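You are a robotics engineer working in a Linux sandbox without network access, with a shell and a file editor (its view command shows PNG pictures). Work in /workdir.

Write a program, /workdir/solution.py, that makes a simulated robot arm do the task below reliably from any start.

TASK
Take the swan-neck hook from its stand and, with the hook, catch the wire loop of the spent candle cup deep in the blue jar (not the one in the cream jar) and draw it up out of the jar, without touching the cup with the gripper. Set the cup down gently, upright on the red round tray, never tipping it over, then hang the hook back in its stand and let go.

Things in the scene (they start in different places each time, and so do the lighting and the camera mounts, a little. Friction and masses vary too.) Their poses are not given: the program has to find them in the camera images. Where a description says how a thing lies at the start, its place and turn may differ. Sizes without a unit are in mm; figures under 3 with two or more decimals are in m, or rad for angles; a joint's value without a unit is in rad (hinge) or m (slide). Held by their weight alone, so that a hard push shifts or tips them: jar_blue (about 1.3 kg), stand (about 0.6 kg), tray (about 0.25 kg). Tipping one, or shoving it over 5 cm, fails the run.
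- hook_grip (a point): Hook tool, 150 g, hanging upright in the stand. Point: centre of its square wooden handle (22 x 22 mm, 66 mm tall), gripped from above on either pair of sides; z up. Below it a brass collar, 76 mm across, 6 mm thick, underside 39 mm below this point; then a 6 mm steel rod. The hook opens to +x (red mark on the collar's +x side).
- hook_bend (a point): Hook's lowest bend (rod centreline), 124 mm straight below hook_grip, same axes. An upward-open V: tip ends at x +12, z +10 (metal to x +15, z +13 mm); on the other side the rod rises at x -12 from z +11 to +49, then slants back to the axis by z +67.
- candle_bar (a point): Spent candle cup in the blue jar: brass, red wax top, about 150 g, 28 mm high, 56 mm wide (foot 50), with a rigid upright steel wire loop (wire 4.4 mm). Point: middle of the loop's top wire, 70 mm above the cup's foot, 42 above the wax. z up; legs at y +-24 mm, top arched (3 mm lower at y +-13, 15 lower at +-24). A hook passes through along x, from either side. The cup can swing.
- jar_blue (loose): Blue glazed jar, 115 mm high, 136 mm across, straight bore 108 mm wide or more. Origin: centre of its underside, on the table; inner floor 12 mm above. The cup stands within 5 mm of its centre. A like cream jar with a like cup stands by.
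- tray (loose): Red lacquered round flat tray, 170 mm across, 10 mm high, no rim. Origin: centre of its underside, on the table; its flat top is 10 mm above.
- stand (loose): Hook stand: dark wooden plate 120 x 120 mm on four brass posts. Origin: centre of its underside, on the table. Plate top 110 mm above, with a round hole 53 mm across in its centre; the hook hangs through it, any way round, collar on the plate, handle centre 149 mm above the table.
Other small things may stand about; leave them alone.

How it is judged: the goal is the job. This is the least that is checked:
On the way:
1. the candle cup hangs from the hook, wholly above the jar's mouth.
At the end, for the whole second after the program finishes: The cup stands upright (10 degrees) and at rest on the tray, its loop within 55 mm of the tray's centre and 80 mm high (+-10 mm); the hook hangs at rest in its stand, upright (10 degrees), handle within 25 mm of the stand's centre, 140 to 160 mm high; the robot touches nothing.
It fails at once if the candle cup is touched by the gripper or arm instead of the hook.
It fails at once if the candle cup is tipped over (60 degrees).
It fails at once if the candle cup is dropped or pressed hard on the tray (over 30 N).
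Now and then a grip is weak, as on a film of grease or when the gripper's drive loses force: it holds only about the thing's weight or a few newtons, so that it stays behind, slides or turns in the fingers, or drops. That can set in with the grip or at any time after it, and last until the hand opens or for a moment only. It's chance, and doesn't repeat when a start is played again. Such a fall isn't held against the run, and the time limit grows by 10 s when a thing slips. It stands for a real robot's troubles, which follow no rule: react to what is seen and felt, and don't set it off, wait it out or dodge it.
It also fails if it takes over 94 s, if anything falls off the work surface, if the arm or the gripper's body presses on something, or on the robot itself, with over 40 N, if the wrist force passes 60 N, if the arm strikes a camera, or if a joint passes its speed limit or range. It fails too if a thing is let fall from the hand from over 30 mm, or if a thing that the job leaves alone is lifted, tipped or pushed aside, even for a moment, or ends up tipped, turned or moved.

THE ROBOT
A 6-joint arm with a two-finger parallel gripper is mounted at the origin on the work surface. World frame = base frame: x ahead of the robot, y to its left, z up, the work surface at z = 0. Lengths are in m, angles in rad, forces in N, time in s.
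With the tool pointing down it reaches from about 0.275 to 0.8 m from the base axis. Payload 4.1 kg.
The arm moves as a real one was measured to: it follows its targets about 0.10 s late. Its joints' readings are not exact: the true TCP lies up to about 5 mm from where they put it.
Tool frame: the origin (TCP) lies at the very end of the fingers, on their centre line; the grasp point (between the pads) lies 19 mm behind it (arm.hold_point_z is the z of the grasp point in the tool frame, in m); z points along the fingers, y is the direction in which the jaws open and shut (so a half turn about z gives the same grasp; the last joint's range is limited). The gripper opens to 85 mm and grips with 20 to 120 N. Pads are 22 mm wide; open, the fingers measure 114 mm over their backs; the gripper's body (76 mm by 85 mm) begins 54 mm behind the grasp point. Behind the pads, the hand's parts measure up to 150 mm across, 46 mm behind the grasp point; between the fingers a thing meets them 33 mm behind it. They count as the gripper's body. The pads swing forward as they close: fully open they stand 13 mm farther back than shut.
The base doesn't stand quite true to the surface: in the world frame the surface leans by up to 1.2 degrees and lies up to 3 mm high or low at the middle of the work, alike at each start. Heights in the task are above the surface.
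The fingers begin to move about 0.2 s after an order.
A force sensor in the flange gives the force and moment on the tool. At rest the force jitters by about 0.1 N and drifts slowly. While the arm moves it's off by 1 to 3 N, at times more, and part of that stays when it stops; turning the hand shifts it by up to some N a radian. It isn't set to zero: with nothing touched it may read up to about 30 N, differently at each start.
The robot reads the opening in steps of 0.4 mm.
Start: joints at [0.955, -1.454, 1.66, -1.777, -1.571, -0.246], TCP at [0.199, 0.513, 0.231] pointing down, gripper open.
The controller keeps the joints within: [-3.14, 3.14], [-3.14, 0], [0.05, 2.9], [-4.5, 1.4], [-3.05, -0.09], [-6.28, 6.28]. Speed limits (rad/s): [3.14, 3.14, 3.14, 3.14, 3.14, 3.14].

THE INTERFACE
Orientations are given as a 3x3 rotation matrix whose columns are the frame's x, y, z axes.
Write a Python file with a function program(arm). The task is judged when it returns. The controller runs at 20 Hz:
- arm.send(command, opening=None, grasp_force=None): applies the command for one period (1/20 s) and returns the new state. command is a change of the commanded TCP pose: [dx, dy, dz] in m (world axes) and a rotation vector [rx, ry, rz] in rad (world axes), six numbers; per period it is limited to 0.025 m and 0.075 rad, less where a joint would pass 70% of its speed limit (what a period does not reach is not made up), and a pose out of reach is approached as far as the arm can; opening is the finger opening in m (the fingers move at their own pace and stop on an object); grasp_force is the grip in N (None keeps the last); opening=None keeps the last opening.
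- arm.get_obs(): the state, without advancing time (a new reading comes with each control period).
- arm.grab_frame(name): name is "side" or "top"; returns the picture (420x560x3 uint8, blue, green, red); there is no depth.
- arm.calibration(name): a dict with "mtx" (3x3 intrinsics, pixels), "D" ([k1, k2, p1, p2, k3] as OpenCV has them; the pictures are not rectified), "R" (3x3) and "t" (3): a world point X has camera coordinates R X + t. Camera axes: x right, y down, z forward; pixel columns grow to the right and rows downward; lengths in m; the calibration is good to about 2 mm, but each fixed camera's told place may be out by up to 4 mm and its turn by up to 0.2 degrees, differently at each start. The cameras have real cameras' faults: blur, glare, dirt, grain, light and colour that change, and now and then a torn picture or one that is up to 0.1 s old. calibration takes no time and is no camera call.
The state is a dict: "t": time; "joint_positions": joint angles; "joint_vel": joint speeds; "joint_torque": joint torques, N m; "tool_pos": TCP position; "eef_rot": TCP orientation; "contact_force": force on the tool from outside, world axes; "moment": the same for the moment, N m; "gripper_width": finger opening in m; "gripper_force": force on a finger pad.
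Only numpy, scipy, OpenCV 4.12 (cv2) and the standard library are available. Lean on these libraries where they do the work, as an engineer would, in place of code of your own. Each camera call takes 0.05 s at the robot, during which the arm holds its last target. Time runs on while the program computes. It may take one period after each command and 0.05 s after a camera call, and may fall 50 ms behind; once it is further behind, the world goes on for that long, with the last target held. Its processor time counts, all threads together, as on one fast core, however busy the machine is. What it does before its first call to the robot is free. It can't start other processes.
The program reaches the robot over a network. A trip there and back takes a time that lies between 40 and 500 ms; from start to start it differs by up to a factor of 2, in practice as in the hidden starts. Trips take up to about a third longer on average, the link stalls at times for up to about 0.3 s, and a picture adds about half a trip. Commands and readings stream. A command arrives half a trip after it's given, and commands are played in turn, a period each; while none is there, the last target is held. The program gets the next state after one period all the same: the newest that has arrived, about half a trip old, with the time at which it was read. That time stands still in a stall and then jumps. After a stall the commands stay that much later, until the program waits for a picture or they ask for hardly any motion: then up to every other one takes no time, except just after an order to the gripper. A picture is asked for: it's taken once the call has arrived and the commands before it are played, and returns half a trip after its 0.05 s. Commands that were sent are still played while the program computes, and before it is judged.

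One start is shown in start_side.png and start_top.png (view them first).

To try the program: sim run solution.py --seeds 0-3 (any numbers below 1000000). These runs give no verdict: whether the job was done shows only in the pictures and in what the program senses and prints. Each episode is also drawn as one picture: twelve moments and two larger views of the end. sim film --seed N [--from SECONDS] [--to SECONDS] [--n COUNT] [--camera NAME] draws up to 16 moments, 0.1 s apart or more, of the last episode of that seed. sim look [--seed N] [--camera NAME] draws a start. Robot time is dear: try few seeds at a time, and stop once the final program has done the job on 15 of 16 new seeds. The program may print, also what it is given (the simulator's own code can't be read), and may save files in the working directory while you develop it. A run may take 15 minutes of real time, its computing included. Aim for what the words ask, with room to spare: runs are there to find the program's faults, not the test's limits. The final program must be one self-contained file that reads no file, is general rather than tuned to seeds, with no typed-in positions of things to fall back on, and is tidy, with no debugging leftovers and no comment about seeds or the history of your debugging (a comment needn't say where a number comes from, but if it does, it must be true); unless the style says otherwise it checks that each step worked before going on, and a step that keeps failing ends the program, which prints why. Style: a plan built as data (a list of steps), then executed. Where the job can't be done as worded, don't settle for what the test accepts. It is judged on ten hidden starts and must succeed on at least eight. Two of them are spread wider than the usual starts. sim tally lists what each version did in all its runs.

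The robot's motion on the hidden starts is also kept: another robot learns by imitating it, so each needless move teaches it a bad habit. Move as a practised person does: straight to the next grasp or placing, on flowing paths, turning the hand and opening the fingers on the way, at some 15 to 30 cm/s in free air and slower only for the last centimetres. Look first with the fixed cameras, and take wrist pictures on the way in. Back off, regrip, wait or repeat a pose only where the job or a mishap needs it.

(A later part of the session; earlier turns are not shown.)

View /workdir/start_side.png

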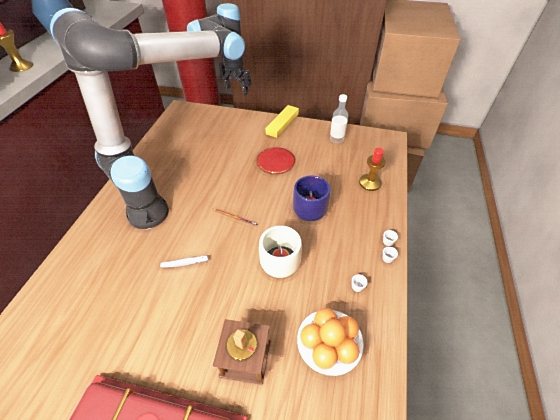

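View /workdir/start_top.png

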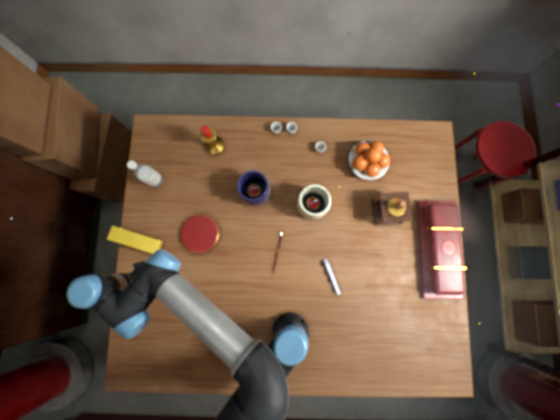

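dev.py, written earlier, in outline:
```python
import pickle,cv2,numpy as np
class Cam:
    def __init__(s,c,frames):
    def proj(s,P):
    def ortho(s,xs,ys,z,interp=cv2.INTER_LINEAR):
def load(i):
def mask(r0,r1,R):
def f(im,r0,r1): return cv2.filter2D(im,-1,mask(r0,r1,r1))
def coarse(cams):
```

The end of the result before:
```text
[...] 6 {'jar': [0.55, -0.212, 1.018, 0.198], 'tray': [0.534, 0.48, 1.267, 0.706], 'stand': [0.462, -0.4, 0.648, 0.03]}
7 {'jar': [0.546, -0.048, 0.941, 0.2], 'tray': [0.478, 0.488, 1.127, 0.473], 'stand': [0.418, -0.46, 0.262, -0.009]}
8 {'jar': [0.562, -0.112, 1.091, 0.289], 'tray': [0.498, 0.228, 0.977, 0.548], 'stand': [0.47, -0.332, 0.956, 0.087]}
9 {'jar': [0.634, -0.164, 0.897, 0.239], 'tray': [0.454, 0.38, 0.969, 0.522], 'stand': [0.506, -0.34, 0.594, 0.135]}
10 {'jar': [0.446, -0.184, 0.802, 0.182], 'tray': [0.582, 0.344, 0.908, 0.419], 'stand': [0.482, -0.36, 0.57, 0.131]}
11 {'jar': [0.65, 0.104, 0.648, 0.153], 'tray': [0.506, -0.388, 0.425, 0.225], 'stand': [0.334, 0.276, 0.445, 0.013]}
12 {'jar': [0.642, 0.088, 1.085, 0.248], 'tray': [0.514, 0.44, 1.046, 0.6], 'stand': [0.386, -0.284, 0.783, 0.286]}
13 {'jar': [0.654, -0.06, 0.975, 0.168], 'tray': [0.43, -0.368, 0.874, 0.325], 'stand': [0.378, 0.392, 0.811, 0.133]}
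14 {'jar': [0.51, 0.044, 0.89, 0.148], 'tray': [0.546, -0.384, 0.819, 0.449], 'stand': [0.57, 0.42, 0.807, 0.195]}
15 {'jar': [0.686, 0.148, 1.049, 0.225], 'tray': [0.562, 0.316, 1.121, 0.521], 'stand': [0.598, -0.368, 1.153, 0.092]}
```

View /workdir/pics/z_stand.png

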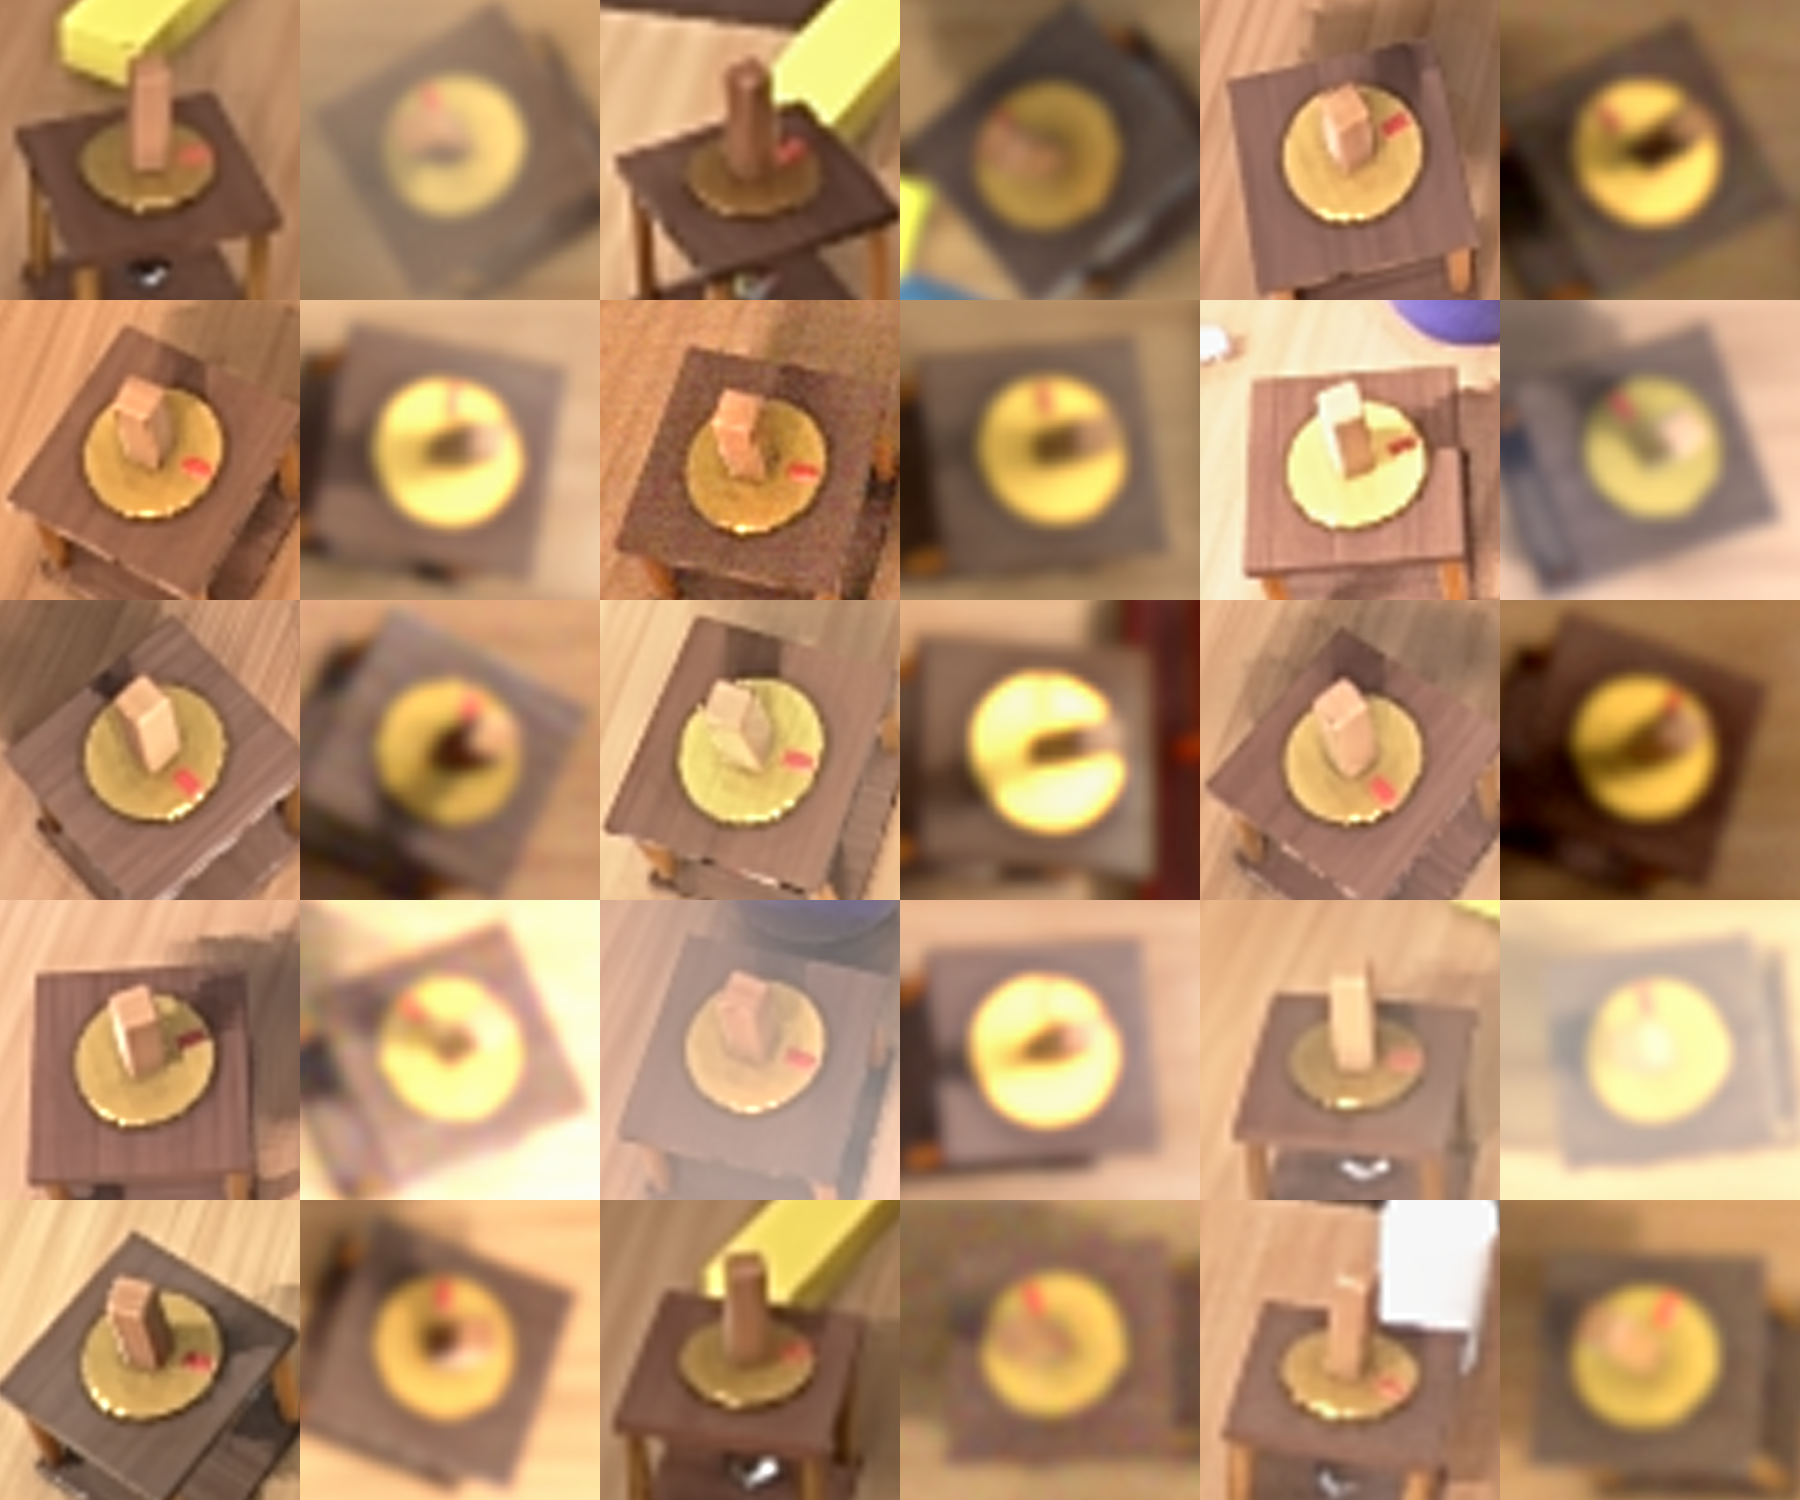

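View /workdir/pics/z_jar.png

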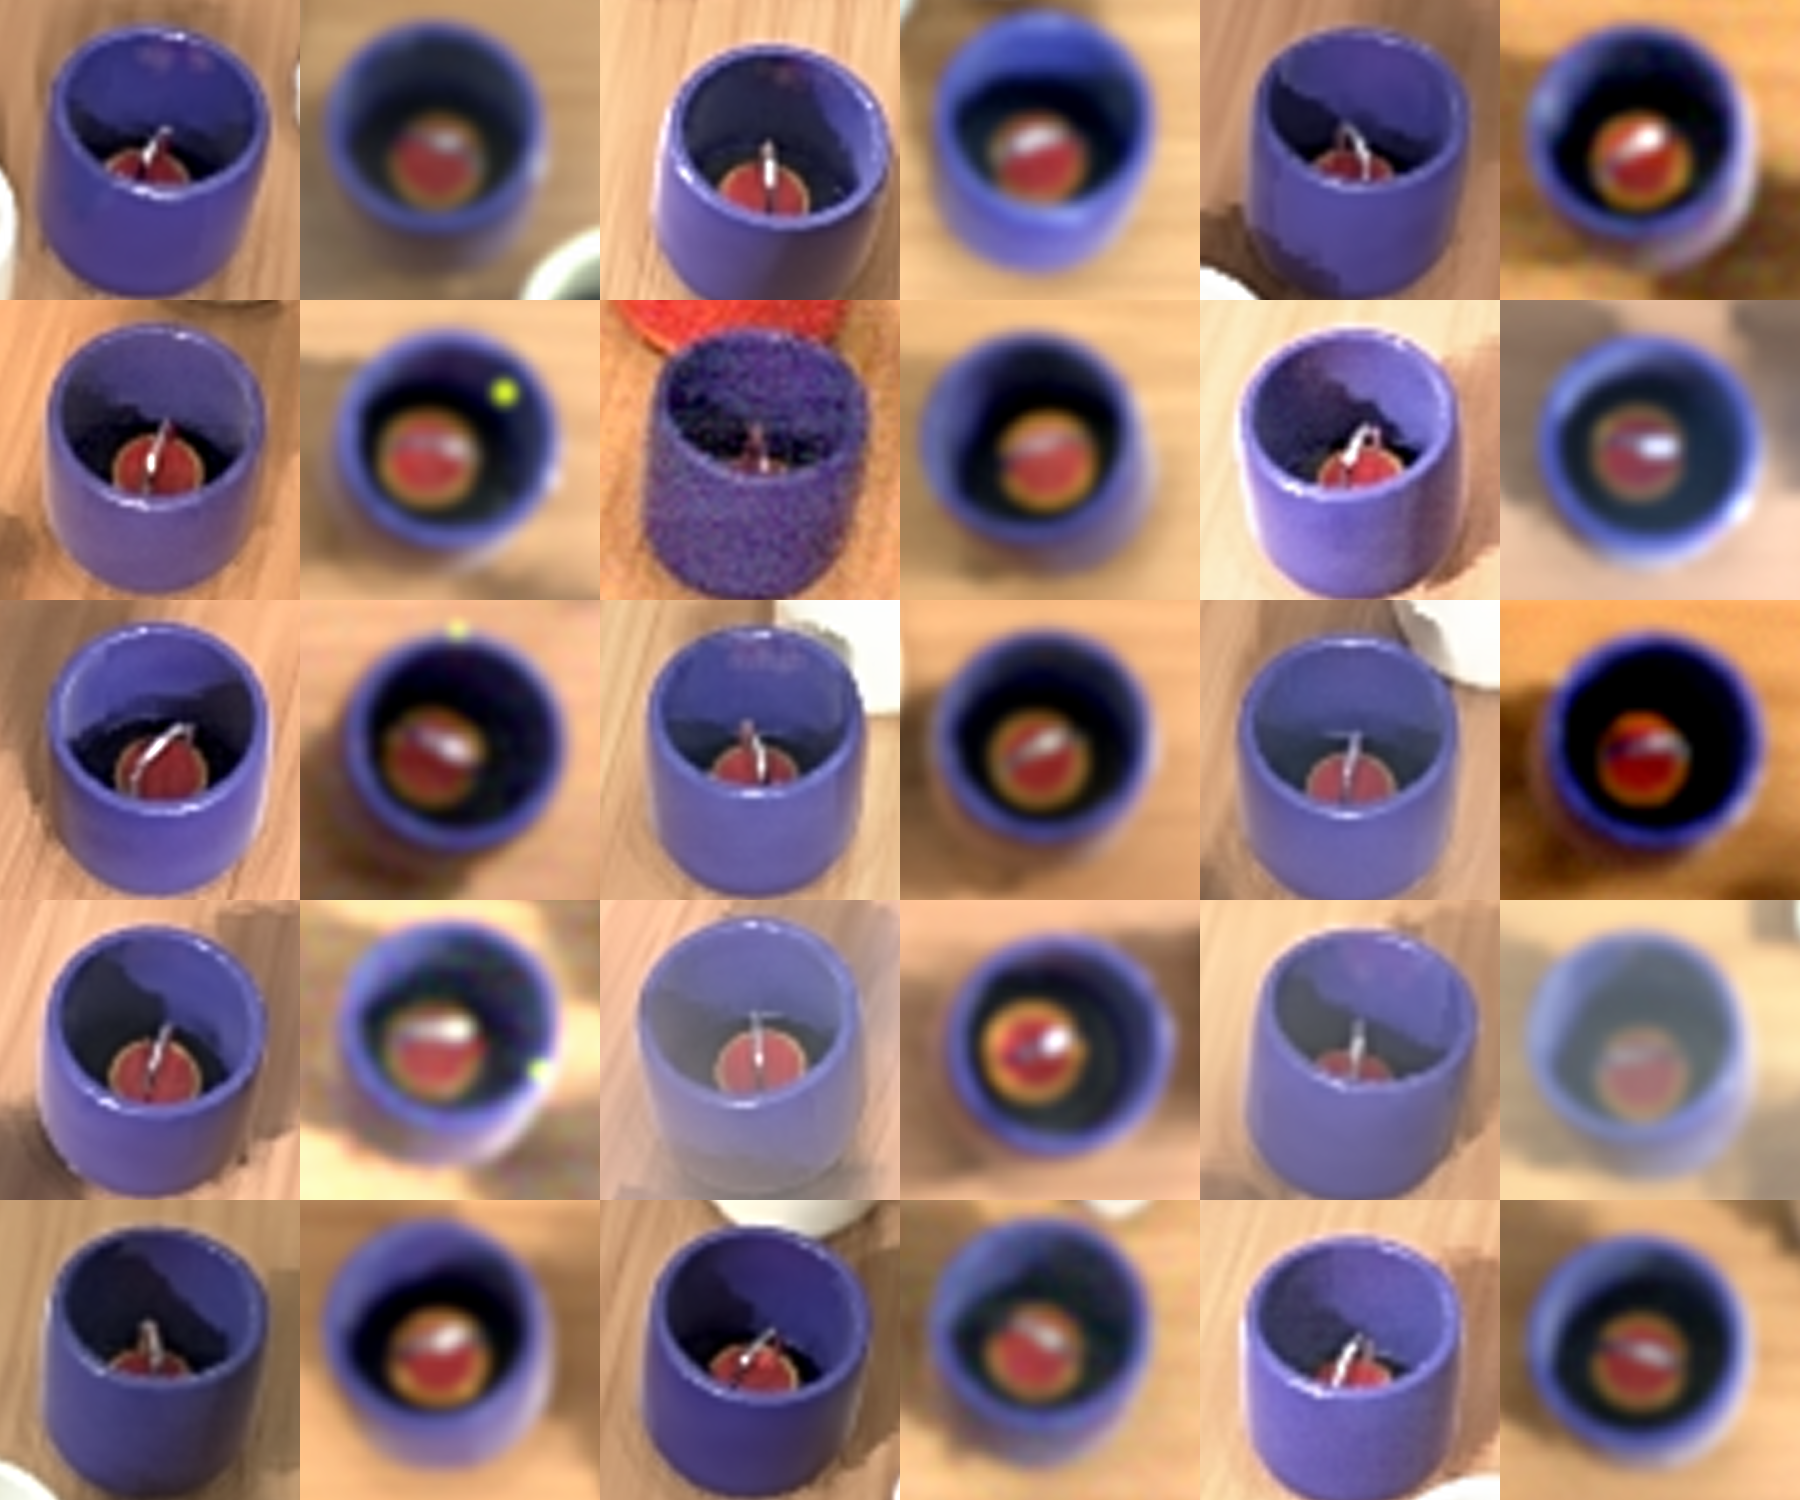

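```bash
cd /workdir; cat > dev2.py <<'E'
from dev import *
from scipy.optimize import least_squares
from scipy.ndimage import gaussian_filter1d
def sample(c,im,P): return cv2.remap(im,c.proj(P),None,cv2.INTER_CUBIC)
def outline(c,base,profile,n):
    z,r=np.array(profile).T
    z0=base[2]+z.mean()
    k=(c.pos[2]-z0)/(c.pos[2]-base[2]-z)
    cen=c.pos[:2]+k[:,None]*(base[:2]-c.pos[:2]); 
    j=(n@cen.T+k*r).argmax(1)
    return cen[j]+(k*r)[j,None]*n,z0
def fit(c,im,base,profile,reach=.009):
    a=np.linspace(0,2*np.pi,72,endpoint=False); n=np.c_[np.cos(a),np.sin(a)]
    base=np.array(base,float); s=np.arange(-reach,reach+1e-6,.0005)
    for it in range(3):
        p,z0=outline(c,base,profile,n)
        P=p[:,None]+s[None,:,None]*n[:,None]; P=np.concatenate([P,np.full(P.shape[:2]+(1,),z0)],-1)
        g=-gaussian_filter1d(sample(c,im,P),3,axis=1,order=1,mode='nearest')
        d=s[g.argmax(1)]; w=np.clip(g.max(1)/np.median(g.max(1)),0,1)
        r=least_squares(lambda x:w*(n@x[:2]+x[2]-d)*1e3,[0,0,0],loss='cauchy',f_scale=1.0,x_scale=1e-3)
        base[:2]+=r.x[:2]
    E=np.c_[p+d[:,None]*n,np.full(72,z0)]
    return base,r.x[2],np.median(abs(r.fun)),E
def feats(c):
    b,g,r=cv2.split(c.img+12)
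    return dict(jar=(b-r)/(b+r),stand=g+r-b,tray=(r-g)/(r+g),cup=r-b)
PROF=dict(jar=[(0,.062),(.03,.068),(.08,.068),(.115,.063)],stand=[(.11,.038),(.116,.038)],tray=[(.01,.082)],cup=[(.04,.028)])
def tri(cams,ps):
    A=np.zeros((3,3));b=np.zeros(3)
    for c,p in zip(cams,ps):
        d=p-c.pos; d/=np.linalg.norm(d); M=np.eye(3)-np.outer(d,d); A+=M;b+=M@p
    X=np.linalg.solve(A,b); d=ps[0]-cams[0].pos; d/=np.linalg.norm(d)
    return X,2*np.cross(X-ps[0],d)[2]/np.hypot(*d[:2])
if __name__=='__main__':
    rows=[];ims={k:[] for k in PROF}
    for i in range(16):
        cams=load(i); o=coarse(cams); o['cup']=o['jar']; F=[feats(c) for c in cams]
        txt=''
        for k in PROF:
            res=[fit(c,f[k],[*o[k][:2],0],PROF[k],.012) for c,f in zip(cams,F)]
            zm=np.mean([p[0] for p in PROF[k]])
            X,gap=tri(cams,[r[0]+[0,0,zm] for r in res])
            txt+=f" {k} d={np.round((res[0][0]-res[1][0])[:2]*1e3,1)} dr={res[0][1]*1e3:.1f},{res[1][1]*1e3:.1f} e={res[0][2]:.1f},{res[1][2]:.1f} z={(X[2]-zm)*1e3:.1f}|"
            if k!='cup': rows.append([i,list(PROF).index(k),*X[:2],X[2]-zm,gap])
            t=[]
            for c,r in zip(cams,res):
                P=np.array([*o[k][:2],zm]); half=.11 if k in('jar','tray') else .06
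                im=crop(c,P,half); h=half*c.K[0,0]/np.linalg.norm(c.pos-P)
                for u in (c.proj(r[3])-c.proj(P))/h*149.5+149.5: cv2.circle(im,tuple(int(v) for v in u.round()),1,(0,255,0),-1)
                t.append(im)
            ims[k].append(np.hstack(t))
        print(i,txt)
    for n,v in ims.items(): cv2.imwrite(f'pics/z_{n}.png',np.vstack([np.hstack(v[r*3:r*3+3]) for r in range(5)]))
    rows=np.array(rows)
    for sel in([0,1,2],[1,2],[1],[2]):
        R=rows[np.isin(rows[:,1],sel)]
        A=np.c_[np.ones(len(R)),R[:,2]-.5,R[:,3]]; x=np.linalg.lstsq(A,R[:,4])[0]; print(sel,x,np.std(A@x-R[:,4]),R[:,5].mean(),R[:,5].std())
E
python3 dev2.py
```

View /workdir/pics/z_jar.png

```text
0  jar d=[-4.2 -1.2] dr=-2.0,-0.5 e=0.5,0.7 z=1.1| stand d=[-6.2  1.8] dr=-2.3,-0.4 e=0.6,0.3 z=4.9| tray d=[-5.3 -6. ] dr=-4.7,-0.6 e=0.3,1.3 z=-3.2| cup d=[-4.4  9.7] dr=-7.4,3.4 e=1.1,0.9 z=12.7|
1  jar d=[  3.3 -13.1] dr=-2.5,-0.2 e=0.9,1.5 z=-16.6| stand d=[ 4.5 -8.7] dr=-2.6,-0.1 e=0.9,0.4 z=-9.7| tray d=[-4.5 -5.8] dr=-5.1,-2.3 e=0.5,1.3 z=-3.6| cup d=[ 4.5 -3.3] dr=-6.3,2.5 e=1.7,0.7 z=-6.3|
2  jar d=[3.6 0.8] dr=-2.1,2.7 e=1.2,1.5 z=-1.2| stand d=[-1.4  6.1] dr=-0.7,1.1 e=0.3,0.4 z=7.5| tray d=[-0.2  0.2] dr=-4.7,-7.8 e=1.1,0.6 z=0.3| cup d=[ 1.3 10.6] dr=-7.7,4.0 e=0.6,0.6 z=10.4|
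3  jar d=[-6.6  5.3] dr=-1.3,-7.6 e=1.0,1.2 z=9.6| stand d=[-1.3  8. ] dr=-0.9,2.1 e=0.4,0.4 z=9.4| tray d=[ -0.2 -12.9] dr=1.5,-3.0 e=0.8,2.2 z=-13.1| cup d=[1.2 2.4] dr=-1.6,4.4 e=1.1,0.6 z=2.1|
4  jar d=[1.8 0.8] dr=-3.5,-0.5 e=1.0,1.1 z=-0.3| stand d=[0.7 3.9] dr=-0.8,0.9 e=0.3,0.5 z=3.5| tray d=[-1.5 -5.4] dr=1.1,-6.4 e=1.3,1.1 z=-4.1| cup d=[-5.4 -3.3] dr=1.7,4.4 e=1.7,0.6 z=0.1|
5  jar d=[-3.8  2.7] dr=-2.4,-2.6 e=1.6,0.9 z=4.9| stand d=[-0.3  3.7] dr=0.0,-0.6 e=0.5,0.5 z=4.1| tray d=[-3.2  4.4] dr=-3.6,-7.5 e=1.4,0.7 z=6.2| cup d=[-5.7 10.4] dr=-6.3,2.3 e=0.8,0.3 z=14.1|
6  jar d=[-3.8  9.5] dr=-0.6,-7.9 e=0.5,1.0 z=12.8| stand d=[-0.9  9.1] dr=-0.9,0.0 e=0.5,0.5 z=10.4| tray d=[ 8.4 -8.7] dr=0.3,-3.4 e=0.8,2.4 z=-13.6| cup d=[2.1 4.2] dr=-0.7,4.5 e=1.8,0.5 z=3.6|
7  jar d=[-8.3  3.9] dr=-2.2,-7.2 e=0.5,1.2 z=8.8| stand d=[-3.8  8. ] dr=-0.6,3.7 e=0.4,0.6 z=10.8| tray d=[-3.5  0.9] dr=-2.7,-7.1 e=1.7,0.8 z=3.0| cup d=[-0.2 13. ] dr=-7.1,4.0 e=1.4,0.9 z=13.9|
8  jar d=[-9.2  4. ] dr=-0.7,-5.8 e=0.7,1.6 z=9.5| stand d=[-2.9  2. ] dr=-1.0,0.6 e=0.5,0.4 z=3.8| tray d=[ -4.1 -10.1] dr=-4.1,-1.7 e=1.1,1.6 z=-8.0| cup d=[-1.8  0.8] dr=-3.5,1.5 e=1.5,0.5 z=1.9|
9  jar d=[-5.1  1.7] dr=-2.2,-2.3 e=1.3,1.4 z=5.0| stand d=[-7.1  4.4] dr=-0.8,1.8 e=0.7,0.6 z=9.0| tray d=[-11.6  -8.3] dr=1.3,-4.1 e=1.0,1.6 z=-0.2| cup d=[5.6 6.3] dr=-3.8,-7.0 e=1.5,1.2 z=3.8|
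10  jar d=[-6.5 17.9] dr=-1.2,-3.5 e=0.8,0.8 z=23.5| stand d=[-2.7  9.7] dr=-0.7,4.0 e=0.3,0.5 z=12.2| tray d=[-3.6  8.3] dr=-4.4,-7.0 e=0.9,0.7 z=10.7| cup d=[-3.3  9.2] dr=-2.4,3.9 e=1.1,0.7 z=12.4|
11  jar d=[ 5.7 -1.8] dr=-3.4,-0.4 e=0.7,1.1 z=-5.3| stand d=[1.6 7.6] dr=-1.9,1.5 e=0.5,0.5 z=5.9| tray d=[ 3.3 -6.2] dr=-4.8,0.1 e=0.4,0.5 z=-9.7| cup d=[6.9 2. ] dr=-3.7,2.0 e=0.3,0.6 z=-2.0|
12  jar d=[-4.1  0. ] dr=-3.1,0.9 e=1.4,1.2 z=2.3| stand d=[-5.2  4.1] dr=-0.7,0.5 e=0.7,0.5 z=7.3| tray d=[-9.3 -6.9] dr=0.0,-5.8 e=1.2,1.1 z=-0.8| cup d=[-5.1 10.3] dr=-7.0,4.8 e=0.5,0.6 z=14.0|
13  jar d=[-6.3 -1.6] dr=-2.8,-0.5 e=0.9,1.1 z=1.6| stand d=[-7.5  4.1] dr=-2.2,-0.2 e=0.7,0.3 z=7.6| tray d=[-13.   -1.9] dr=-4.8,-1.1 e=0.3,1.4 z=6.3| cup d=[-5.8  9.8] dr=-6.8,3.3 e=1.6,0.6 z=14.2|
14  jar d=[-0.1 -6.8] dr=-3.5,0.0 e=0.9,1.2 z=-7.1| stand d=[  2.1 -10.5] dr=-2.2,0.2 e=0.4,0.3 z=-10.4| tray d=[-1.2 -2.3] dr=-5.4,-7.1 e=0.4,0.7 z=-2.1| cup d=[ 0.6 -1.1] dr=-4.4,2.7 e=0.7,0.5 z=-1.5|
15  jar d=[-1.6 -6. ] dr=-4.4,-0.8 e=0.6,1.1 z=-5.2| stand d=[-2.1  1.8] dr=-0.9,-0.1 e=0.2,0.4 z=3.2| tray d=[-1.1 -4.4] dr=-4.4,-5.5 e=1.3,1.2 z=-3.7| cup d=[-1.8 -0.8] dr=-1.5,2.2 e=0.3,1.0 z=0.2|
[0, 1, 2] [ 0.00203819 -0.01797041 -0.0096375 ] 0.007124490037149778 0.0020535266876124197 0.004052872954029906
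[1, 2] [ 0.00101201 -0.01525928 -0.00783929] 0.006621181926190164 0.002162624871583176 0.004413788452402858
[1] [ 0.0016596  -0.03233963 -0.01372006] 0.00431731447307719 1.2462777498539052e-05 0.0028783674493129074
[2] [-0.00221665  0.00228042  0.0001238 ] 0.006602692204820946 0.004312786965667813 0.0046294344978829415
```

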